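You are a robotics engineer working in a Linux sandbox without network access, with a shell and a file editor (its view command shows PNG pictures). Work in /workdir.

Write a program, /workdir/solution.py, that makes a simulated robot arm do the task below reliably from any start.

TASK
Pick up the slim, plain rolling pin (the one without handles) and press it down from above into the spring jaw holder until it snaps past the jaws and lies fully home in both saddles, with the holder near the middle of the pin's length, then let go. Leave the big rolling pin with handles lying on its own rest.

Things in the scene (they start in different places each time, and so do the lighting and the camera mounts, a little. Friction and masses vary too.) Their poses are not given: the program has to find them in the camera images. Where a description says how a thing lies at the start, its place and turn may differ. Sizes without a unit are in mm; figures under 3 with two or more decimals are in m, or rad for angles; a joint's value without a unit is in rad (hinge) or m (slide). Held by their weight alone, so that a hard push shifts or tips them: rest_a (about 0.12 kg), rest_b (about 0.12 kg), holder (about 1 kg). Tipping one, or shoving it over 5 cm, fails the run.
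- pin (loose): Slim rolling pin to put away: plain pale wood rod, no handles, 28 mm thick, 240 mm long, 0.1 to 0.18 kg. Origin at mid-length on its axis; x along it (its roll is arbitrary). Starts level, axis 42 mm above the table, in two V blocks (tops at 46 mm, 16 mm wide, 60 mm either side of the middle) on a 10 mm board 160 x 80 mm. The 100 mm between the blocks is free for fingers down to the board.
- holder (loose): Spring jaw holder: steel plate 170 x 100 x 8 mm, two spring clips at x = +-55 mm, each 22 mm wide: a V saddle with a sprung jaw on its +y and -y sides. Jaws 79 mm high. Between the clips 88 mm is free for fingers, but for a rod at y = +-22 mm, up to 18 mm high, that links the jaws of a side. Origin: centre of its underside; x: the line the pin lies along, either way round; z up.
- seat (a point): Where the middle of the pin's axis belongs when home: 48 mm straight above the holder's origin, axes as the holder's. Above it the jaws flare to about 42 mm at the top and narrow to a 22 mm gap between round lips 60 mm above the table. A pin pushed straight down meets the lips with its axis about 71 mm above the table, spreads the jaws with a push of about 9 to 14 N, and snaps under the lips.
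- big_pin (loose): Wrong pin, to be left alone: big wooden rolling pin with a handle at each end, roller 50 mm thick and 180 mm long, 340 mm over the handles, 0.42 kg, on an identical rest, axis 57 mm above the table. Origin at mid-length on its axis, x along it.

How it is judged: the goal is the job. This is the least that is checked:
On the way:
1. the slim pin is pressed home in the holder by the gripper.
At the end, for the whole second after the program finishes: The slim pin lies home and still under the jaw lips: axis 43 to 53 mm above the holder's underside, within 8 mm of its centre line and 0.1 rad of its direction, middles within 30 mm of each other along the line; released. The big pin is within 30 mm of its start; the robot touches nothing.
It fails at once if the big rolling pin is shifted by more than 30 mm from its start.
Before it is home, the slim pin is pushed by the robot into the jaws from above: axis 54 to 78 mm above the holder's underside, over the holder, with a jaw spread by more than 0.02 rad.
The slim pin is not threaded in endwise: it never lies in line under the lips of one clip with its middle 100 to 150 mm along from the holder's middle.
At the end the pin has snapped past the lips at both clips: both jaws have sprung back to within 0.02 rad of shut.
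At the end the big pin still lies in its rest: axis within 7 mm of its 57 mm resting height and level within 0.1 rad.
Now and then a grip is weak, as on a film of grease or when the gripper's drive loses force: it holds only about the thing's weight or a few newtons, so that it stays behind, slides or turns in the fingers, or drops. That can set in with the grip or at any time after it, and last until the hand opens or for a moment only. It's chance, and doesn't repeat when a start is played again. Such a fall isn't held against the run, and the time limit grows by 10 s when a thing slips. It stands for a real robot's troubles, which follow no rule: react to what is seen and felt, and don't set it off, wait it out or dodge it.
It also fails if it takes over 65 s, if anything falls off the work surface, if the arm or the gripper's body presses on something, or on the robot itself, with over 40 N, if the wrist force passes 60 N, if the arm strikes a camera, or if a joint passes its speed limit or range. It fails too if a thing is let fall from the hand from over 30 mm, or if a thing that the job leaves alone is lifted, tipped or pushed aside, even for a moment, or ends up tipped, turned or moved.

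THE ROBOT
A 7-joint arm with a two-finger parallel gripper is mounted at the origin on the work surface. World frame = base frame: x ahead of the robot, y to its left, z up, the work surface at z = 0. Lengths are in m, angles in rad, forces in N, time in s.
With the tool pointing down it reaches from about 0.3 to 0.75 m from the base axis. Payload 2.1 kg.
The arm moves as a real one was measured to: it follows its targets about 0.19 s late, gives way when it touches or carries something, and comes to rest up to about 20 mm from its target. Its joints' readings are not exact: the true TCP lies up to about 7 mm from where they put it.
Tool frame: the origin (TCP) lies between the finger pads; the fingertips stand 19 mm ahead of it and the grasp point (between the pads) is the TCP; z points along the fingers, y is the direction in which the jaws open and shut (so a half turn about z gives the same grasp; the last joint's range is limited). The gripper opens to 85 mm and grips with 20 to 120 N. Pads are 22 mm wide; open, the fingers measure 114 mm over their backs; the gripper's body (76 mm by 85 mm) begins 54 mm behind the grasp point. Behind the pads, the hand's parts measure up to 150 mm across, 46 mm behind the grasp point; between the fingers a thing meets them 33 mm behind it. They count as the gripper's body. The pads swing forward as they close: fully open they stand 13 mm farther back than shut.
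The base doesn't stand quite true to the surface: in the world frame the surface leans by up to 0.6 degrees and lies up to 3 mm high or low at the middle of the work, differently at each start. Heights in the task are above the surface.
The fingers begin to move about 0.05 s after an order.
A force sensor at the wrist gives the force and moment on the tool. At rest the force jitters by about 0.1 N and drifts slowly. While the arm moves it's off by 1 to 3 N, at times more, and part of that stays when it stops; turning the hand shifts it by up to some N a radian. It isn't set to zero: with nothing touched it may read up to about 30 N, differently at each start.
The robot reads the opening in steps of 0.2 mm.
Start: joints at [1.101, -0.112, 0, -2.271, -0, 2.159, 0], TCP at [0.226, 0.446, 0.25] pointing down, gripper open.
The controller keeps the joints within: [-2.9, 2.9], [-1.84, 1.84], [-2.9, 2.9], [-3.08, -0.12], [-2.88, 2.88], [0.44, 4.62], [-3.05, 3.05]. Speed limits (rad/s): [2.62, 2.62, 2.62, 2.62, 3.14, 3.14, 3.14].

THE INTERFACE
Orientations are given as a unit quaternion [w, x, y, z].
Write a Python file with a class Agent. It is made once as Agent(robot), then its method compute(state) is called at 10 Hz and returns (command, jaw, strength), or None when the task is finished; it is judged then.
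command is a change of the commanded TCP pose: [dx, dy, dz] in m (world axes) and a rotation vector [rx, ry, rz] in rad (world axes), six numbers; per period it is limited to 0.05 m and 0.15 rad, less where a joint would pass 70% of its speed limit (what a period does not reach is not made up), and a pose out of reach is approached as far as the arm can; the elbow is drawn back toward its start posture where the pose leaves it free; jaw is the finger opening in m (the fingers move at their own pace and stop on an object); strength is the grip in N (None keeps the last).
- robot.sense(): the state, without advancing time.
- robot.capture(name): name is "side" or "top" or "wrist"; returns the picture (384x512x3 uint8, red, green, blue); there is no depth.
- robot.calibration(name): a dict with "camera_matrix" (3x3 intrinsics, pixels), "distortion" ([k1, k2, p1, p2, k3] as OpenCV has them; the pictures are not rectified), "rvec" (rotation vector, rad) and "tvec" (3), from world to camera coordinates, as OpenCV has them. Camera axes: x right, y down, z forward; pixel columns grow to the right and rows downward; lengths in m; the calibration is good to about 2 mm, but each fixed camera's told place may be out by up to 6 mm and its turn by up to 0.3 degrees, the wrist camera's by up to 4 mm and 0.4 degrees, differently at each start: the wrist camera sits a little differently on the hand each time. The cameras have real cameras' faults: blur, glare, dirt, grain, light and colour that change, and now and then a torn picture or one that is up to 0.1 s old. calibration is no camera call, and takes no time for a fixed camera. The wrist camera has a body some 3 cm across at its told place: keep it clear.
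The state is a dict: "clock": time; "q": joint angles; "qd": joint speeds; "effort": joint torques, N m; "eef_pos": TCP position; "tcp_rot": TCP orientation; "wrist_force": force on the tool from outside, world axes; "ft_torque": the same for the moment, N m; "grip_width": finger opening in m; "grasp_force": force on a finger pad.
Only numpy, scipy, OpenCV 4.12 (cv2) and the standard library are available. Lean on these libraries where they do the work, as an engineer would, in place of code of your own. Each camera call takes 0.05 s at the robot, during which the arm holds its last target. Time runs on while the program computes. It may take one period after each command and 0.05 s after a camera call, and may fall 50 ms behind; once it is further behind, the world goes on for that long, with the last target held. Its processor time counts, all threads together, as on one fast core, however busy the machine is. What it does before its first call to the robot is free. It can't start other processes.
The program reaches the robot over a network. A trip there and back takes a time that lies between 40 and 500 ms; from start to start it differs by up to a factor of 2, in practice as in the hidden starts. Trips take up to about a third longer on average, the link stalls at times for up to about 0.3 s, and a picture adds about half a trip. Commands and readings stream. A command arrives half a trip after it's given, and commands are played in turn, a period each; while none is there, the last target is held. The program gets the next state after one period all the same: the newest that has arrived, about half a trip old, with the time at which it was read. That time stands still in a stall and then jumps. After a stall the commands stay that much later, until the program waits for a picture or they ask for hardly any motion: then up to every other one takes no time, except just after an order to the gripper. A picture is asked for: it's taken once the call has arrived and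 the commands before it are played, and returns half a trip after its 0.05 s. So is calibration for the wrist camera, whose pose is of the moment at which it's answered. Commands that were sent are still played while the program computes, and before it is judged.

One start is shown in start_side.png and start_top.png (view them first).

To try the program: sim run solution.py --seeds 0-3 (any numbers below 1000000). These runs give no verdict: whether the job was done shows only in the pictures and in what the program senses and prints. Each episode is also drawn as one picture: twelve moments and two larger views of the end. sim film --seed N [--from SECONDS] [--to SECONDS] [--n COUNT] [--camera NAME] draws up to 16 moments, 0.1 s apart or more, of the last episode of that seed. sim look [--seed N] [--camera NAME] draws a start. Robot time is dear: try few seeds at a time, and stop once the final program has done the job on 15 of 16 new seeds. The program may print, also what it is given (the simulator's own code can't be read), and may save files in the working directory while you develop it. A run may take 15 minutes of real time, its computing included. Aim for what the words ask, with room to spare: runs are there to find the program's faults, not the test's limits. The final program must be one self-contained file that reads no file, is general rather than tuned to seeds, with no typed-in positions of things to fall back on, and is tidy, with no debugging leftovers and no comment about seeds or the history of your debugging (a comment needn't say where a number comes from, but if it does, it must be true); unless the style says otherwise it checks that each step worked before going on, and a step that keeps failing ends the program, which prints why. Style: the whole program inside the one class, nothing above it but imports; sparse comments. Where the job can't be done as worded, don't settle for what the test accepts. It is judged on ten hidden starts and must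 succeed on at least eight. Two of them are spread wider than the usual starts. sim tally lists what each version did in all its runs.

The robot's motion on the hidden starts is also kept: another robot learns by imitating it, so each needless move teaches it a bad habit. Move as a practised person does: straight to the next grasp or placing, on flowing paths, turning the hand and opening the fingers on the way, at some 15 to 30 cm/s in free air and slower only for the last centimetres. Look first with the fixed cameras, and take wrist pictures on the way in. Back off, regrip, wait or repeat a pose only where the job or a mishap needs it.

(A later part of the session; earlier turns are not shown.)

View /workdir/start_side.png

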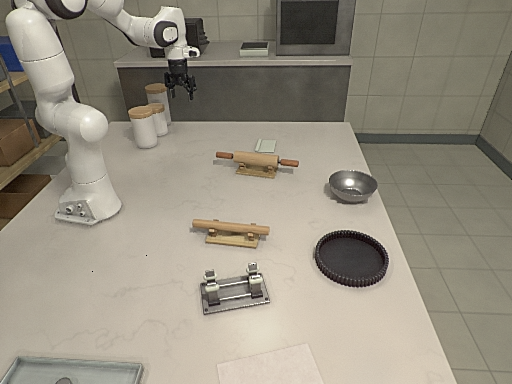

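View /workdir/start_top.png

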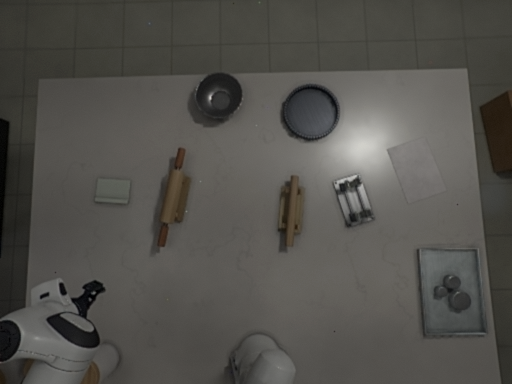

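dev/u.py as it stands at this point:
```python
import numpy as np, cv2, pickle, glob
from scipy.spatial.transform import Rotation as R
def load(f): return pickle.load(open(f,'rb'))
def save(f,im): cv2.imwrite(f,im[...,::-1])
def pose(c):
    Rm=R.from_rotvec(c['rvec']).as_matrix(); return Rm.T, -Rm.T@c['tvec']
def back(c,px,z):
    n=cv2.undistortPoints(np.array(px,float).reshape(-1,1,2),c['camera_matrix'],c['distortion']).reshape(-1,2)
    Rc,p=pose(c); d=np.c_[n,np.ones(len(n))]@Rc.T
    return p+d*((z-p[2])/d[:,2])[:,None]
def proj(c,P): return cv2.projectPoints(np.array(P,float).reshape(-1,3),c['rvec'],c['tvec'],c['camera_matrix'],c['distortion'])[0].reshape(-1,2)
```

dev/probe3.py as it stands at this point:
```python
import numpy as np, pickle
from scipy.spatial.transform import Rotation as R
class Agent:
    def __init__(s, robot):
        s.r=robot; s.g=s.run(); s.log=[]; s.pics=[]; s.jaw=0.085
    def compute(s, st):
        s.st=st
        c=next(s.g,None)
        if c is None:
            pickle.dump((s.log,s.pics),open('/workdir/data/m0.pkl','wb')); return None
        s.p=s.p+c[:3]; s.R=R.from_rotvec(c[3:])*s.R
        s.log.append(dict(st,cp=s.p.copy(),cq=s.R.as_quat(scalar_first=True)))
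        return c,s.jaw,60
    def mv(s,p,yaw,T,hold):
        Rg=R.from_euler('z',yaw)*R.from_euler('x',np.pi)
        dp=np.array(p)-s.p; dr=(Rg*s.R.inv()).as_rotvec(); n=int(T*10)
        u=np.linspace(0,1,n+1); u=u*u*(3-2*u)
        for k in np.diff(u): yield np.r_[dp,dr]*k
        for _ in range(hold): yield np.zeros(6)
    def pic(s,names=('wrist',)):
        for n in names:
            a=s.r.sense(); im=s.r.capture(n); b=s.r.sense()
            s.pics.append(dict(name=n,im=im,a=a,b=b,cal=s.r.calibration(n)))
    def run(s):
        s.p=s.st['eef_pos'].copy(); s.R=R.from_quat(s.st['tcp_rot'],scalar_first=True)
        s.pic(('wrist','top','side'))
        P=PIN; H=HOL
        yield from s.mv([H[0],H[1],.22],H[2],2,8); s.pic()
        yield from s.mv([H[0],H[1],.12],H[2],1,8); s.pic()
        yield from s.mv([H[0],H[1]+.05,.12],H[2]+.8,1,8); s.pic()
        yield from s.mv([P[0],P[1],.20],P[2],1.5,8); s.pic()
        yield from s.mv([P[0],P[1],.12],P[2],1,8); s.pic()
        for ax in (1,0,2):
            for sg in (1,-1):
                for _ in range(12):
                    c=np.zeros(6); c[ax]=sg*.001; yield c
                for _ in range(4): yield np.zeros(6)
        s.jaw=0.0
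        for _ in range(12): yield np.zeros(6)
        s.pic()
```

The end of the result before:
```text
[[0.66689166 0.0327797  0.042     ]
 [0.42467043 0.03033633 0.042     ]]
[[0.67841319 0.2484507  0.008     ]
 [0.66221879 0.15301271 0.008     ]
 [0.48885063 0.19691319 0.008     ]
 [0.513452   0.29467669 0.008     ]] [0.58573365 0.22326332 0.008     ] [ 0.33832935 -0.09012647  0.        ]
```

```bash
cd /workdir; sed -i 's/P=PIN; H=HOL/P=[.546,.0315,.01]; H=[.586,.223,-.26]/' dev/probe3.py; sim run dev/probe3.py --seeds 0; cd dev; python3 -c "
from u import *
np.set_printoptions(precision=1,suppress=True,linewidth=200)
log,pics=load('../data/m0.pkl')
for l in log:
    e=(R.from_quat(l['tcp_rot'],scalar_first=True)*R.from_quat(l['cq'],scalar_first=True).inv()).as_rotvec()
    print('%.2f'%l['clock'],l['cp']*1e3,(l['eef_pos']-l['cp'])*1e3,e*1e3,l['wrist_force'],'%.1f'%(l['grip_width']*1e3))
w=[p['im'] for p in pics if p['name']=='wrist'][1:]
save('../pics/a.png',np.vstack([np.hstack(w[:3]),np.hstack(w[3:6])]))
"; python3 -c "import matplotlib"
```

View /workdir/pics/a.png

```text
seed 0: ran (25.74 s)
  peaks (forces smoothed over 0.04 s; joint_speed as a share of its limit): {'wrist_N': 0.93, 'joint_speed': 0.31}
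seed 0 drawn, picture: /workdir/pics/film_17_0.png
1 run
0.00 [228.8 444.  246.9] [-2.6  1.6  0.2] [-0.   0.   9.9] [  3.4   6.2 -10.4] 85.4
0.90 [236.3 439.3 246.3] [-10.1   6.2   0.7] [-0.1  0.2 38.1] [  3.4   6.2 -10.3] 85.4
1.01 [248.1 432.  245.4] [-21.8  13.5   1.6] [-0.1  0.3 82.7] [  3.4   6.1 -10.5] 85.0
1.10 [263.6 422.4 244.3] [-37.2  23.    2.8] [ -0.2   0.7 141.1] [  3.2   6.2 -10.5] 85.0
1.21 [282.4 410.8 242.8] [-53.6  33.5   4.2] [ -0.1   1.5 206.8] [  3.    7.  -10.6] 85.0
1.30 [303.9 397.5 241.2] [-69.3  43.7   5.9] [  0.3   2.5 269.7] [  1.7   6.6 -10.4] 85.0
1.41 [327.6 382.9 239.4] [-80.5  51.3   7.4] [  0.7   4.1 316. ] [  2.7   7.6 -10.8] 85.0
1.50 [352.9 367.2 237.5] [-91.3  58.1   8.7] [  0.7   6.5 360.2] [  3.3   7.6 -10.5] 85.0
1.60 [379.2 350.9 235.6] [-98.9  62.    9.7] [  0.7   9.7 391. ] [  3.7   7.5 -10.4] 85.0
1.71 [406.1 334.3 233.5] [-103.2   62.4    9.7] [  0.4  13.1 406.3] [  4.4   6.6 -10.6] 85.0
1.80 [433.  317.6 231.5] [-109.5   63.8    9.4] [  1.7  13.5 427.3] [  3.7   6.4 -10.7] 85.0
1.91 [459.4 301.3 229.5] [-110.5   61.1    8.5] [  3.5  13.  425.1] [  4.8   5.4 -10.6] 85.0
2.00 [484.6 285.7 227.6] [-113.2   60.5    8.6] [  4.1  11.6 431.1] [  4.5   5.5 -10.6] 85.0
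2.11 [508.3 271.1 225.8] [-108.9   56.2    8.9] [  2.7   8.8 412.8] [  5.1   5.6 -10.5] 85.0
2.20 [529.8 257.8 224.2] [-106.2   53.4    9.3] [ -0.7   5.4 403.1] [  4.1   4.9 -10.3] 85.0
2.31 [548.6 246.1 222.8] [-96.4  46.4   9.1] [ -6.5  -0.2 368.8] [ 5.7  5.4 -9.4] 85.0
2.41 [564.1 236.5 221.6] [-86.8  40.4   8.3] [ -8.4  -4.5 333.5] [  6.2   4.3 -10.8] 85.0
2.50 [575.9 229.2 220.8] [-76.6  34.7   7.2] [ -8.2  -8.5 296.5] [  5.5   4.  -10.9] 85.0
2.60 [583.4 224.6 220.2] [-61.6  26.6   5.4] [ -7.5 -13.8 243.1] [  5.7   3.1 -10.8] 85.0
2.70 [586. 223. 220.] [-44.   17.1   3.3] [ -6.8 -19.7 181.1] [  6.    4.  -11.3] 85.0
2.80 [586. 223. 220.] [-27.    7.9   1. ] [ -6.9 -23.7 121. ] [  6.9   3.1 -11.3] 85.0
2.91 [586. 223. 220.] [-13.2   0.3  -1.2] [ -8.5 -24.3  71.8] [  6.8   2.7 -10.7] 85.0
3.00 [586. 223. 220.] [-5.  -4.1 -2.5] [-10.7 -24.4  44.8] [  6.2   2.3 -10.5] 85.0
3.10 [586. 223. 220.] [-0.  -6.3 -3.3] [-13.  -24.6  29.5] [  6.8   3.3 -10.5] 85.0
3.20 [586. 223. 220.] [ 1.5 -5.8 -3.6] [-12.6 -24.   23.6] [  6.    2.8 -10.6] 85.0
3.30 [586. 223. 220.] [ 1.3 -4.  -3.5] [-10.2 -23.   21.3] [  5.9   3.2 -10.5] 85.0
3.40 [586. 223. 220.] [ 1.1 -2.5 -3.4] [ -7.7 -22.3  20.4] [  5.6   3.1 -10.3] 85.0
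3.50 [586. 223. 220.] [ 1.  -1.6 -3.4] [ -5.4 -21.5  19.7] [  5.6   3.5 -10.4] 85.0
3.60 [586.  223.  217.2] [ 1.  -1.4 -0.8] [ -3.2 -20.6  19. ] [  5.4   3.4 -10.6] 85.0
4.08 [586.  223.  209.6] [ 1.  -0.7  6.5] [  2.9 -18.1  16.9] [  5.6   3.2 -10.5] 85.0
4.17 [586.  223.  198.4] [ 1.  -0.6 17.7] [  3.  -18.1  16.9] [  5.5   3.2 -10.5] 85.0
4.28 [586.  223.  184.8] [ 0.9 -0.4 31.3] [  3.5 -17.8  16.9] [  5.9   3.2 -10.3] 85.0
4.37 [586. 223. 170.] [ 0.6 -0.2 45.1] [  4.2 -16.   16.6] [  5.4   3.2 -10.5] 85.0
4.47 [586.  223.  155.2] [-0.1 -0.2 56.2] [  3.1 -10.   16.4] [  6.    3.5 -10. ] 85.0
4.58 [586.  223.  141.6] [-1.1 -0.8 61. ] [-0.8  0.4 16.3] [  5.9   3.4 -10.2] 85.0
4.67 [586.  223.  130.4] [-0.6 -1.  59.8] [-3.1  2.9 16.1] [  5.9   2.9 -10.1] 85.0
4.78 [586.  223.  122.8] [-0.2 -1.1 51.9] [-5.4  3.6 16.2] [  5.5   2.6 -10.2] 85.0
4.87 [586. 223. 120.] [-0.1 -1.4 39.5] [-7.8  4.5 16.4] [  6.    2.8 -10.6] 85.0
4.97 [586. 223. 120.] [-0.2 -1.6 24.2] [-9.9  5.6 16.8] [  5.9   3.1 -10.6] 85.0
5.07 [586. 223. 120.] [-0.3 -1.7 11.6] [-11.5   6.9  17.1] [  6.1   2.8 -11.6] 85.0
5.17 [586. 223. 120.] [-0.2 -1.8  2.7] [-12.1   8.3  17.2] [  5.3   2.3 -11.3] 85.0
5.28 [586. 223. 120.] [-0.2 -1.6 -1.9] [-11.7   9.9  17. ] [  5.9   2.9 -11. ] 85.0
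5.38 [586. 223. 120.] [-0.2 -1.4 -2.5] [-10.1  10.4  16.4] [  5.9   3.5 -10.2] 85.0
5.47 [586. 223. 120.] [-0.1 -1.2 -2.5] [-8.4 10.2 15.7] [  5.9   3.3 -10.4] 85.0
5.57 [586. 223. 120.] [-0.1 -1.  -2.6] [-6.9 10.7 15. ] [  5.9   3.  -10.6] 85.0
5.67 [586. 223. 120.] [-0.2 -0.8 -2.7] [-5.6 11.1 14.5] [  6.1   3.2 -10.5] 85.0
5.77 [586.  224.4 120. ] [-0.2 -2.1 -2.8] [-5.3 11.3 -8.1] [  6.    3.1 -10.6] 85.0
6.25 [586.  228.2 120. ] [-0.3 -5.8 -3.1] [ -5.3  11.4 -69. ] [  6.    3.3 -10.6] 85.0
6.35 [586.  233.8 120. ] [ -0.2 -11.4  -3.1] [  -5.7   11.1 -158.6] [  6.    3.3 -10.6] 85.0
6.45 [586.  240.6 120. ] [ -0.3 -18.1  -3.1] [  -7.2   10.4 -265.4] [  6.    3.2 -10.7] 85.0
6.55 [586. 248. 120.] [ -0.8 -24.2  -3.3] [ -10.3    8.5 -371.2] [  5.5   2.6 -10.6] 85.0
6.66 [586.  255.4 120. ] [ -2.2 -27.7  -3.5] [ -11.2    7.5 -436.5] [  6.7   3.5 -10.5] 85.0
6.76 [586.  262.2 120. ] [ -3.9 -29.2  -3.5] [ -10.3    7.7 -463.6] [  5.4   3.3 -10.5] 85.0
6.86 [586.  267.8 120. ] [ -5.2 -28.4  -2.4] [  -7.7    6.4 -451.4] [  6.    3.8 -10. ] 85.0
6.95 [586.  271.6 120. ] [ -5.9 -25.7  -1. ] [  -4.5    4.2 -409.4] [  5.2   4.  -10.1] 85.0
7.05 [586. 273. 120.] [ -6.1 -19.7   0.4] [  -1.     1.2 -318.5] [ 5.3  4.2 -9.8] 85.0
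7.16 [586. 273. 120.] [ -6.  -12.2   0.9] [   1.8   -1.8 -205. ] [ 5.6  5.7 -9.3] 85.0
7.25 [586. 273. 120.] [-5.6 -6.9  0.6] [   3.4   -3.6 -126. ] [  5.    5.3 -11.3] 85.0
7.36 [586. 273. 120.] [-5.1 -2.4 -0.1] [  4.5  -4.9 -62.2] [  5.1   5.5 -10.3] 85.0
7.46 [586. 273. 120.] [-4.6 -0.5 -0.8] [  4.7  -5.4 -34.1] [  5.    5.6 -10.6] 85.0
7.55 [586. 273. 120.] [-4.1 -0.3 -1.1] [  4.8  -5.5 -24.1] [  5.4   5.6 -10.5] 85.0
7.66 [586. 273. 120.] [-3.8 -0.2 -1.2] [  4.8  -5.6 -19.5] [  5.3   5.7 -10.6] 85.0
7.76 [586. 273. 120.] [-3.7 -0.1 -1.1] [  5.   -6.  -17.7] [  5.3   5.8 -10.6] 85.0
7.86 [586. 273. 120.] [-3.7 -0.1 -1.1] [  5.1  -6.  -16.9] [  5.3   5.7 -10.5] 85.0
7.96 [585.5 269.9 121. ] [-3.1  3.  -2.1] [ 5.  -6.1 -9.6] [  5.3   5.7 -10.6] 85.0
8.43 [584.1 261.3 123.9] [-1.7 11.7 -4.9] [ 5.  -6.1 10.7] [  5.3   5.6 -10.4] 85.0
8.53 [581.8 247.9 128.3] [ 0.5 25.  -9.4] [ 4.9 -6.2 40. ] [  5.2   5.6 -10.5] 85.0
8.63 [579.  230.6 134. ] [  3.5  41.9 -15.1] [ 4.5 -6.4 77.3] [  5.1   5.5 -10.8] 85.0
8.72 [575.6 210.4 140.7] [  7.8  60.1 -21.8] [  2.9  -7.  118.7] [  5.1   6.1 -10.2] 85.0
8.82 [571.9 188.  148.2] [ 14.3  76.5 -29.2] [ -1.1  -8.6 159. ] [  4.6   6.5 -11.5] 85.0
8.93 [568.  164.3 156. ] [ 21.9  87.9 -35.7] [ -6.4 -10.1 192.5] [  4.    6.2 -10.6] 85.0
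9.03 [564.  140.2 164. ] [ 27.5  95.6 -40.4] [ -9.1  -9.5 218.2] [ 5.3  5.3 -9.7] 85.0
9.13 [560.1 116.5 171.8] [ 31.2  99.  -42.4] [-10.6  -9.1 232.9] [  5.6   5.5 -10.4] 85.0
9.23 [556.4  94.1 179.3] [ 33.4  98.  -42. ] [-12.  -10.2 236.2] [  5.3   5.7 -11.2] 85.0
9.32 [553.   73.9 186. ] [ 34.3  95.5 -40.5] [-13.2 -12.5 234.7] [  6.    5.3 -10.7] 85.0
9.43 [550.2  56.6 191.7] [ 33.6  87.2 -37. ] [-14.4 -15.1 220.5] [ 5.4  5.2 -9.3] 85.0
9.53 [547.9  43.2 196.1] [ 31.1  75.5 -32.6] [-15.6 -15.3 198.2] [  5.5   4.9 -10.6] 85.0
9.62 [546.5  34.6 199. ] [ 27.7  60.4 -27.2] [-16.6 -14.8 167.8] [ 6.9  4.4 -9.9] 85.0
9.72 [546.   31.5 200. ] [ 23.5  42.1 -20.7] [-16.7 -14.5 129.3] [  5.5   3.9 -10.9] 85.0
9.83 [546.   31.5 200. ] [ 18.9  22.6 -13.8] [-15.9 -14.4  87.1] [  5.8   4.2 -10.1] 85.0
9.93 [546.   31.5 200. ] [15.4  8.9 -8.8] [-14.7 -14.7  56.7] [  4.9   3.9 -10.5] 85.0
10.03 [546.   31.5 200. ] [13.   0.7 -5.6] [-13.5 -15.2  37.7] [  5.2   4.3 -11.2] 85.0
10.13 [546.   31.5 200. ] [11.2 -3.5 -3.8] [-12.4 -15.8  26.3] [  6.2   4.1 -10.5] 85.0
10.23 [546.   31.5 200. ] [10.4 -3.7 -3.7] [-12.1 -15.5  22.6] [  5.7   4.3 -10.4] 85.0
10.33 [546.   31.5 200. ] [ 9.9 -3.3 -4.2] [-12.  -14.4  21.2] [  6.1   4.1 -10.6] 85.0
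10.43 [546.   31.5 200. ] [ 9.5 -2.8 -4.5] [-12.  -13.7  20.9] [  6.    4.1 -10.5] 85.0
10.53 [546.   31.5 200. ] [ 9.4 -2.2 -4.6] [-11.6 -13.5  20.9] [  5.9   4.3 -10.4] 85.0
10.63 [546.   31.5 197.8] [ 9.4 -1.9 -2.3] [-11.2 -13.5  20.9] [  5.9   4.1 -10.2] 85.0
11.12 [546.   31.5 191.7] [ 9.4 -2.1  3.7] [-10.  -13.3  20.2] [  5.7   4.2 -10.4] 85.0
11.21 [546.   31.5 182.7] [ 9.4 -2.  12.6] [-10.  -13.3  20.3] [  5.8   4.3 -10.4] 85.0
11.31 [546.   31.5 171.8] [ 9.3 -2.  23.3] [-10.  -12.9  20.5] [  5.7   4.1 -10.4] 85.0
11.41 [546.   31.5 160. ] [ 8.3 -1.9 34.2] [ -9.8 -10.6  20.5] [  6.    3.9 -10.5] 85.0
11.52 [546.   31.5 148.2] [ 5.2 -2.1 43. ] [-9.7 -3.8 20.5] [  5.9   4.  -10.4] 85.0
11.62 [546.   31.5 137.3] [ 1.9 -2.3 48.7] [-10.    3.5  20.5] [ 5.3  3.9 -9.7] 85.0
11.71 [546.   31.5 128.3] [ 0.4 -2.5 50.1] [-10.5   4.5  20.6] [ 5.9  3.9 -9.8] 85.0
11.81 [546.   31.5 122.2] [-0.3 -2.6 45.1] [-11.6   4.4  20.9] [  5.5   3.9 -10.1] 85.0
11.92 [546.   31.5 120. ] [-0.8 -2.8 33.5] [-13.1   5.3  21.2] [  6.6   4.1 -10.1] 85.0
12.02 [546.   31.5 120. ] [-0.9 -2.9 21.1] [-14.    6.9  21.2] [  5.5   3.3 -11.3] 85.0
12.11 [546.   31.5 120. ] [-0.9 -2.9 11.4] [-14.6   8.6  20.8] [  5.9   4.1 -10.6] 85.0
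12.22 [546.   31.5 120. ] [-0.8 -3.   3.2] [-15.2  10.7  20.8] [  5.7   4.  -10.8] 85.0
12.32 [546.   31.5 120. ] [-0.7 -3.1 -0.8] [-15.3  12.1  20.7] [  5.7   4.5 -11. ] 85.0
12.42 [546.   31.5 120. ] [-0.8 -3.  -1.6] [-14.9  12.6  20.7] [  5.1   4.4 -10.3] 85.0
12.51 [546.   31.5 120. ] [-0.6 -3.  -1.6] [-14.5  12.1  20.6] [  5.7   4.5 -10.1] 85.0
12.62 [546.   31.5 120. ] [-0.6 -2.9 -1.6] [-14.   11.9  20.5] [  5.7   4.4 -10.2] 85.0
12.71 [546.   31.5 120. ] [-0.6 -2.9 -1.6] [-13.6  12.   20.4] [  5.7   4.4 -10.2] 85.0
12.81 [546.   32.5 120. ] [-0.6 -3.8 -1.6] [-13.1  11.9  20.4] [  5.9   4.7 -10.2] 85.0
13.29 [546.   33.5 120. ] [-0.6 -4.6 -1.6] [-11.8  12.   20.1] [  5.8   4.3 -10.2] 85.0
13.39 [546.   34.5 120. ] [-0.6 -5.6 -1.7] [-11.8  12.   20.3] [  6.    4.3 -10.1] 85.0
13.49 [546.   35.5 120. ] [-0.6 -6.5 -1.6] [-11.8  12.   20.5] [  5.5   4.3 -10.2] 85.0
13.59 [546.   36.5 120. ] [-0.6 -6.9 -1.7] [-11.4  12.   21. ] [  5.9   4.1 -10.4] 85.0
13.69 [546.   37.5 120. ] [-0.7 -6.8 -1.7] [-11.   12.   21.1] [  5.9   4.1 -10.3] 85.0
13.79 [546.   38.5 120. ] [-0.7 -6.6 -1.7] [-10.5  12.   21.1] [  5.8   3.8 -10.4] 85.0
13.90 [546.   39.5 120. ] [-0.8 -6.3 -1.7] [-10.  12.  21.] [  5.5   4.3 -10.2] 85.0
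13.99 [546.   40.5 120. ] [-0.8 -6.2 -1.7] [-9.6 11.9 20.8] [  5.3   4.3 -10.1] 85.0
14.09 [546.   41.5 120. ] [-0.9 -6.2 -1.7] [-9.2 11.9 20.6] [  5.4   4.3 -10.3] 85.0
14.19 [546.   42.5 120. ] [-1.  -6.2 -1.7] [-8.8 11.9 20.3] [  5.6   4.  -10.4] 85.0
14.29 [546.   43.5 120. ] [-1.1 -6.1 -1.7] [-8.4 11.9 20.3] [  5.6   4.3 -10.5] 85.0
14.40 [546.   43.5 120. ] [-1.1 -5.  -1.7] [-8. 12. 20.] [  5.8   3.7 -10.5] 85.0
14.49 [546.   43.5 120. ] [-1.2 -4.1 -1.7] [-7.7 11.9 19.8] [  5.8   3.9 -10.5] 85.0
14.60 [546.   43.5 120. ] [-1.3 -3.  -1.7] [-7.3 11.9 19.6] [  5.7   4.  -10.6] 85.0
14.70 [546.   43.5 120. ] [-1.3 -2.1 -1.8] [-6.9 11.9 19.5] [  5.8   4.  -10.8] 85.0
14.80 [546.   42.5 120. ] [-1.4 -0.7 -1.8] [-6.8 11.9 19.5] [  5.7   3.9 -10.8] 85.0
14.90 [546.   41.5 120. ] [-1.4  0.4 -1.8] [-6.6 11.9 19.5] [  5.6   3.9 -10.7] 85.0
14.99 [546.   40.5 120. ] [-1.4  1.3 -1.8] [-6.6 11.9 19.3] [  5.8   4.  -10.7] 85.0
15.09 [546.   39.5 120. ] [-1.3  2.1 -1.8] [-6.4 11.9 18.9] [  5.5   4.1 -10.6] 85.0
15.20 [546.   38.5 120. ] [-1.3  2.5 -1.8] [-6.3 11.9 17.8] [  5.6   3.8 -10.5] 85.0
15.30 [546.   37.5 120. ] [-1.2  2.6 -1.8] [-6.3 12.  16. ] [  5.7   3.8 -10.6] 85.0
15.40 [546.   36.5 120. ] [-1.1  2.6 -1.8] [-6.3 11.9 14.2] [  5.6   3.9 -10.6] 85.0
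15.50 [546.   35.5 120. ] [-1.1  2.6 -1.8] [-6.2 12.  12.3] [  5.6   3.8 -10.5] 85.0
15.59 [546.   34.5 120. ] [-1.   2.8 -1.8] [-6.2 12.  10.9] [  5.7   3.7 -10.6] 85.0
15.69 [546.   33.5 120. ] [-1.   2.9 -1.8] [-6.2 12.   9.2] [  6.1   4.1 -10.8] 85.0
15.80 [546.   32.5 120. ] [-0.9  2.9 -1.8] [-6.1 12.   7.4] [  6.    4.4 -10.8] 85.0
15.89 [546.   31.5 120. ] [-0.8  3.1 -1.8] [-6.1 12.   6. ] [  5.8   4.3 -10.7] 85.0
15.99 [546.   31.5 120. ] [-0.8  2.2 -1.8] [-6.1 12.   4.4] [  5.5   4.5 -10.5] 85.0
16.09 [546.   31.5 120. ] [-0.7  1.3 -1.8] [-6.1 12.   2.7] [  5.8   4.6 -10.5] 85.0
16.19 [546.   31.5 120. ] [-0.7  0.4 -1.8] [-6.  12.   0.9] [  6.1   4.3 -10.7] 85.0
16.29 [546.   31.5 120. ] [-0.6 -0.4 -1.8] [-6.  12.  -0.6] [  5.7   4.1 -10.4] 85.0
16.39 [547.   31.5 120. ] [-1.6 -0.8 -1.8] [-5.9 12.  -1.3] [  5.4   4.1 -10.3] 85.0
16.50 [548.   31.5 120. ] [-2.6 -0.7 -1.8] [-5.7 12.  -1.2] [  5.6   4.3 -10.5] 85.0
16.59 [549.   31.5 120. ] [-3.6 -0.6 -1.8] [-5.6 12.  -1.1] [  5.5   4.2 -10.5] 85.0
16.70 [550.   31.5 120. ] [-4.6 -0.4 -1.8] [-5.4 12.1 -0.8] [  5.5   4.3 -10.5] 85.0
16.79 [551.   31.5 120. ] [-5.6 -0.4 -1.8] [-5.3 12.  -0.8] [  5.5   4.2 -10.7] 85.0
16.89 [552.   31.5 120. ] [-6.5 -0.4 -1.8] [-5.2 11.7 -1. ] [  5.7   4.2 -10.5] 85.0
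17.00 [553.   31.5 120. ] [-7.5 -0.5 -1.7] [-5.  11.4 -1.1] [  5.6   4.1 -10.5] 85.0
17.10 [554.   31.5 120. ] [-8.4 -0.5 -1.7] [-4.9 11.1 -1.3] [  5.8   4.3 -10.4] 85.0
17.19 [555.   31.5 120. ] [-9.2 -0.6 -1.6] [-4.8 10.9 -1.4] [  5.6   4.2 -10.6] 85.0
17.29 [556.   31.5 120. ] [-9.7 -0.6 -1.2] [-4.6  9.8 -1.4] [  5.6   3.9 -10.7] 85.0
17.40 [557.   31.5 120. ] [-9.9 -0.5 -0.6] [-4.4  8.2 -1.5] [  5.5   3.8 -10.7] 85.0
17.50 [558.   31.5 120. ] [-10.1  -0.5   0.1] [-4.2  6.6 -1.7] [  5.4   3.5 -10.8] 85.0
17.59 [558.   31.5 120. ] [-9.2 -0.5  0.4] [-4.   5.4 -1.6] [  5.4   3.9 -11.2] 85.0
17.70 [558.   31.5 120. ] [-8.2 -0.5  0.6] [-4.   4.3 -1.8] [  5.2   3.9 -10.9] 85.0
17.80 [558.   31.5 120. ] [-7.1 -0.5  0.5] [-3.9  3.5 -1.8] [  5.4   4.3 -10.6] 85.0
17.90 [558.   31.5 120. ] [-6.1 -0.5  0.4] [-3.8  3.  -2. ] [  5.6   4.4 -10.8] 85.0
17.99 [557.   31.5 120. ] [-4.6 -0.5  0.1] [-3.8  2.9 -2.1] [  5.7   4.3 -10.5] 85.0
18.10 [556.   31.5 120. ] [-3.4 -0.4 -0.1] [-3.8  3.2 -2. ] [  5.8   4.1 -10.5] 85.0
18.20 [555.   31.5 120. ] [-2.4 -0.5 -0.2] [-3.7  3.2 -2.1] [  5.8   4.2 -10.6] 85.0
18.29 [554.   31.5 120. ] [-1.3 -0.4 -0.2] [-3.6  3.2 -2. ] [  5.9   4.2 -10.5] 85.0
18.39 [553.   31.5 120. ] [-0.3 -0.3 -0.2] [-3.5  3.2 -1.9] [  5.8   4.  -10.4] 85.0
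18.50 [552.   31.5 120. ] [ 0.7 -0.3 -0.2] [-3.5  3.2 -1.9] [  5.7   3.9 -10.4] 85.0
18.59 [551.   31.5 120. ] [ 1.7 -0.2 -0.2] [-3.4  3.2 -1.7] [  5.8   4.1 -10.3] 85.0
18.70 [550.   31.5 120. ] [ 2.6 -0.1 -0.2] [-3.3  3.2 -1.7] [  5.9   4.  -10.5] 85.0
18.79 [549.   31.5 120. ] [ 3.6 -0.1 -0.2] [-3.2  3.3 -1.6] [  5.8   4.  -10.4] 85.0
18.89 [548.   31.5 120. ] [ 4.6 -0.  -0.2] [-3.2  3.3 -1.5] [  5.9   4.1 -10.4] 85.0
19.00 [547.   31.5 120. ] [ 5.6 -0.  -0.2] [-3.1  3.3 -1.5] [  5.8   3.8 -10.4] 85.0
19.09 [546.   31.5 120. ] [ 6.5  0.1 -0.3] [-3.1  3.5 -1.4] [  5.9   3.8 -10.6] 85.0
19.20 [546.   31.5 120. ] [ 5.9  0.1 -0.7] [-3.1  4.7 -1.3] [  5.8   4.1 -10.4] 85.0
19.29 [546.   31.5 120. ] [ 5.3  0.1 -1.2] [-3.1  5.9 -1.3] [  5.6   4.1 -10.7] 85.0
19.39 [546.   31.5 120. ] [ 4.4  0.1 -1.9] [-3.2  7.7 -1.2] [  5.6   4.1 -10.7] 85.0
19.50 [546.   31.5 120. ] [ 3.7  0.1 -2.5] [-3.2  9.1 -1.1] [  5.8   4.2 -10.6] 85.0
19.59 [546.   31.5 121. ] [ 3.4  0.2 -3.7] [-3.2  9.6 -1. ] [  6.    4.4 -10.5] 85.0
19.70 [546.   31.5 122. ] [ 3.4  0.2 -4.7] [-3.1  9.7 -1. ] [  6.1   4.3 -10.6] 85.0
19.79 [546.   31.5 123. ] [ 3.4  0.1 -5.8] [-3.1  9.7 -1. ] [  6.    4.4 -10.3] 85.0
19.89 [546.   31.5 124. ] [ 3.4  0.1 -6.8] [-3.   9.8 -1.1] [  6.1   4.4 -10.3] 85.0
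20.00 [546.   31.5 125. ] [ 3.4  0.1 -7.8] [-3.   9.8 -1.1] [  6.1   4.4 -10.3] 85.0
20.09 [546.   31.5 126. ] [ 3.4  0.2 -8.8] [-3.   9.8 -1. ] [  6.1   4.4 -10.3] 85.0
20.20 [546.   31.5 127. ] [ 3.4  0.2 -9.7] [-2.9  9.6 -1. ] [  6.1   4.3 -10.3] 85.0
20.29 [546.   31.5 128. ] [  3.6   0.2 -10.3] [-2.8  8.8 -1. ] [  6.    4.2 -10.5] 85.0
20.39 [546.   31.5 129. ] [  3.9   0.2 -10.5] [-2.7  7.5 -1. ] [  6.    4.  -10.3] 85.0
20.49 [546.   31.5 130. ] [  4.2   0.3 -10.5] [-2.5  5.7 -1.1] [  6.    4.  -10.7] 85.0
20.59 [546.   31.5 131. ] [  4.6   0.3 -10.4] [-2.3  3.7 -1. ] [  6.4   4.1 -10.7] 85.0
20.69 [546.   31.5 132. ] [  5.    0.3 -10.4] [-2.2  1.9 -1. ] [  6.3   4.1 -10.7] 85.0
20.80 [546.   31.5 132. ] [ 5.5  0.4 -9.3] [-2.  -0.1 -1.1] [  5.8   4.1 -10.5] 85.0
20.89 [546.   31.5 132. ] [ 5.8  0.4 -8.5] [-1.8 -1.6 -1. ] [  5.7   3.9 -10.6] 85.0
21.00 [546.   31.5 132. ] [ 6.1  0.4 -7.6] [-1.7 -3.2 -1. ] [  5.5   4.1 -10.5] 85.0
21.09 [546.   31.5 132. ] [ 6.4  0.5 -6.8] [-1.5 -4.6 -1. ] [  5.9   4.  -10.5] 85.0
21.19 [546.   31.5 131. ] [ 6.6  0.5 -5.3] [-1.4 -5.4 -1.1] [  5.8   4.1 -10.2] 85.0
21.29 [546.   31.5 130. ] [ 6.6  0.5 -4.2] [-1.4 -5.7 -1.1] [  5.8   4.2 -10.4] 85.0
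21.40 [546.   31.5 129. ] [ 6.6  0.5 -3.2] [-1.4 -5.6 -1.1] [  5.7   4.3 -10.3] 85.0
21.50 [546.   31.5 128. ] [ 6.6  0.5 -2.2] [-1.4 -5.7 -1.1] [  5.6   4.2 -10.4] 85.0
21.60 [546.   31.5 127. ] [ 6.7  0.5 -1.2] [-1.3 -5.8 -1.1] [  5.8   4.1 -10.2] 85.0
21.70 [546.   31.5 126. ] [ 6.6  0.5 -0.2] [-1.3 -5.6 -1.1] [  5.6   4.1 -10.4] 85.0
21.79 [546.   31.5 125. ] [6.3 0.5 0.6] [-1.3 -5.1 -1.1] [  5.9   4.6 -10.2] 85.0
21.89 [546.   31.5 124. ] [5.8 0.4 1.1] [-1.4 -4.  -1.2] [  5.8   4.1 -10.4] 85.0
22.00 [546.   31.5 123. ] [5.1 0.4 1.6] [-1.4 -2.7 -1.1] [  5.6   4.3 -10.1] 85.0
22.09 [546.   31.5 122. ] [4.6 0.4 2.1] [-1.5 -1.6 -1.1] [  5.7   4.2 -10.2] 85.0
22.19 [546.   31.5 121. ] [4.  0.4 2.7] [-1.5 -0.4 -1.1] [  5.9   4.3 -10.5] 85.0
22.29 [546.   31.5 120. ] [3.4 0.3 3.3] [-1.6  0.7 -1.1] [  5.7   4.3 -10.5] 85.0
22.40 [546.   31.5 120. ] [2.8 0.3 2.7] [-1.6  2.  -1.2] [  5.7   4.5 -10.4] 85.0
22.49 [546.   31.5 120. ] [2.3 0.2 2.3] [-1.7  3.  -1.2] [  5.8   4.3 -10.5] 85.0
22.59 [546.   31.5 120. ] [1.7 0.2 1.9] [-1.8  4.1 -1.2] [  5.8   4.2 -10.2] 85.0
22.70 [546.   31.5 120. ] [1.2 0.1 1.4] [-1.8  5.2 -1.3] [  5.9   4.2 -10.7] 85.0
22.80 [546.   31.5 120. ] [1.  0.1 1.3] [-1.8  5.5 -1.2] [  6.    4.3 -10.7] 85.0
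22.89 [546.   31.5 120. ] [1.  0.2 1.3] [-1.8  5.6 -1.2] [  6.1   4.3 -10.5] 85.0
23.00 [546.   31.5 120. ] [1.  0.1 1.3] [-1.8  5.6 -1.2] [  6.1   4.2 -10.7] 83.7
23.10 [546.   31.5 120. ] [0.9 0.2 1.3] [-1.8  5.7 -1.1] [  6.    4.2 -10.6] 70.4
23.19 [546.   31.5 120. ] [1.  0.2 1.2] [-1.8  5.7 -1.2] [  6.    4.1 -10.4] 57.3
23.30 [546.   31.5 120. ] [1.  0.1 1.3] [-1.8  5.6 -1.3] [  6.    4.2 -10.6] 41.0
23.39 [546.   31.5 120. ] [1.  0.2 1.3] [-1.8  5.7 -1.1] [  5.9   4.2 -10.7] 26.3
23.49 [546.   31.5 120. ] [0.9 0.2 1.2] [-1.8  5.8 -1.1] [  6.2   4.3 -10.6] 10.5
23.59 [546.   31.5 120. ] [1.  0.2 1.2] [-1.8  5.7 -1.1] [  6.1   4.1 -10.5] 0.0
23.69 [546.   31.5 120. ] [1.  0.2 1.2] [-1.8  5.7 -1.2] [  6.    4.  -10.6] 0.0
23.80 [546.   31.5 120. ] [1.  0.2 1.3] [-1.7  5.6 -1.2] [  6.    4.1 -10.5] 0.0
23.89 [546.   31.5 120. ] [1.  0.2 1.2] [-1.7  5.7 -1.2] [  6.    4.1 -10.7] 0.0
Traceback (most recent call last):
  File "<string>", line 1, in <module>
    import matplotlib
ModuleNotFoundError: No module named 'matplotlib'
```

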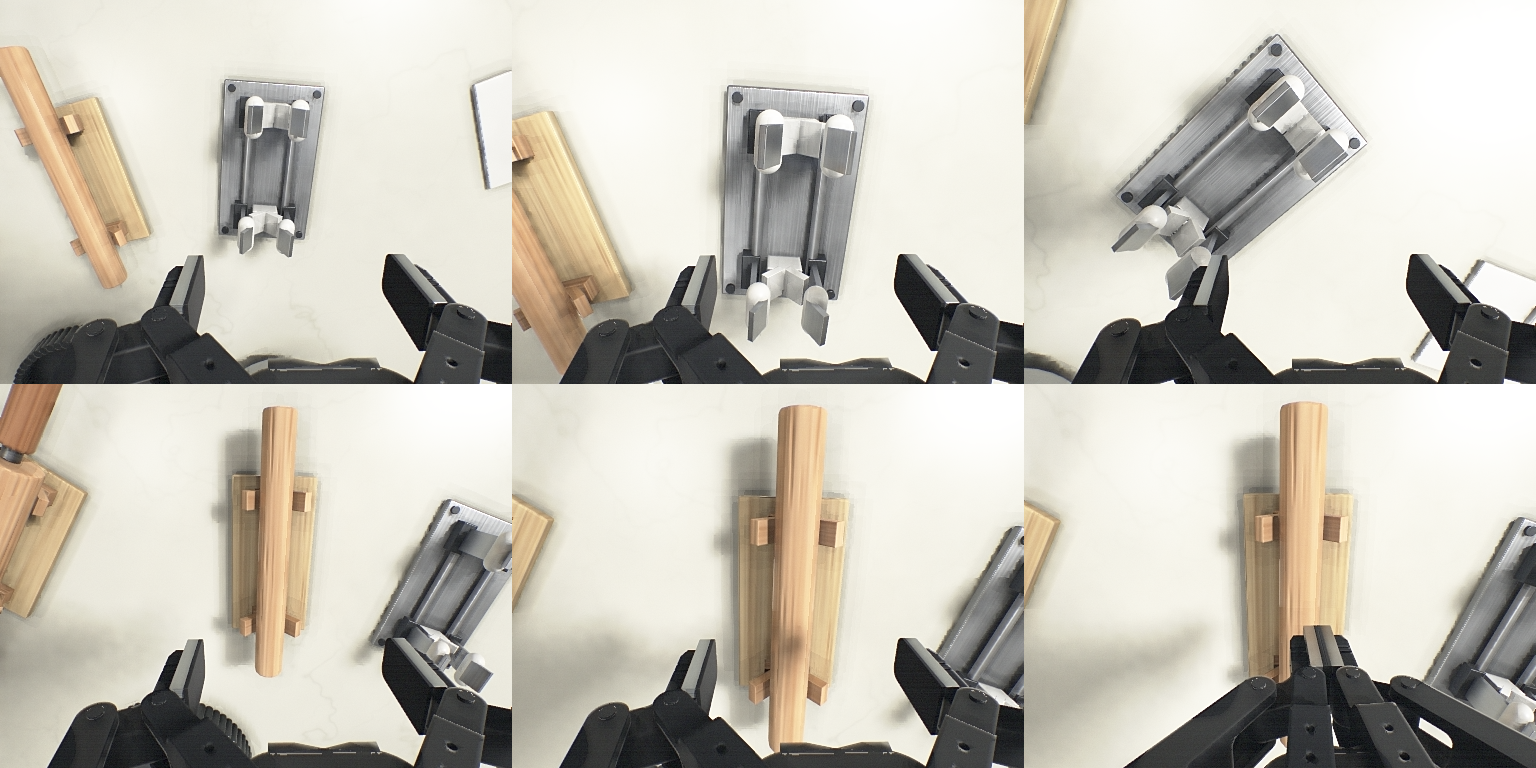

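```bash
cd /workdir/dev; python3 -c "
from u import *
log,pics=load('../data/m0.pkl')
w=[p['im'] for p in pics if p['name']=='wrist'][1:]
z=lambda im,x,y,w,h,k:cv2.resize(im[y:y+h,x:x+w],None,fx=k,fy=k,interpolation=cv2.INTER_CUBIC)
save('../pics/a.png',np.hstack([z(w[1],190,70,190,290,4),z(w[2],70,20,290,290,4)]))
g=lambda im:(255*(im/255.)**.6).astype(np.uint8)
save('../pics/b.png',np.vstack([g(z(w[0],100,224,412,160,4)),g(z(w[5],100,224,412,160,4))]))
"
```

View /workdir/pics/a.png

View /workdir/pics/b.png

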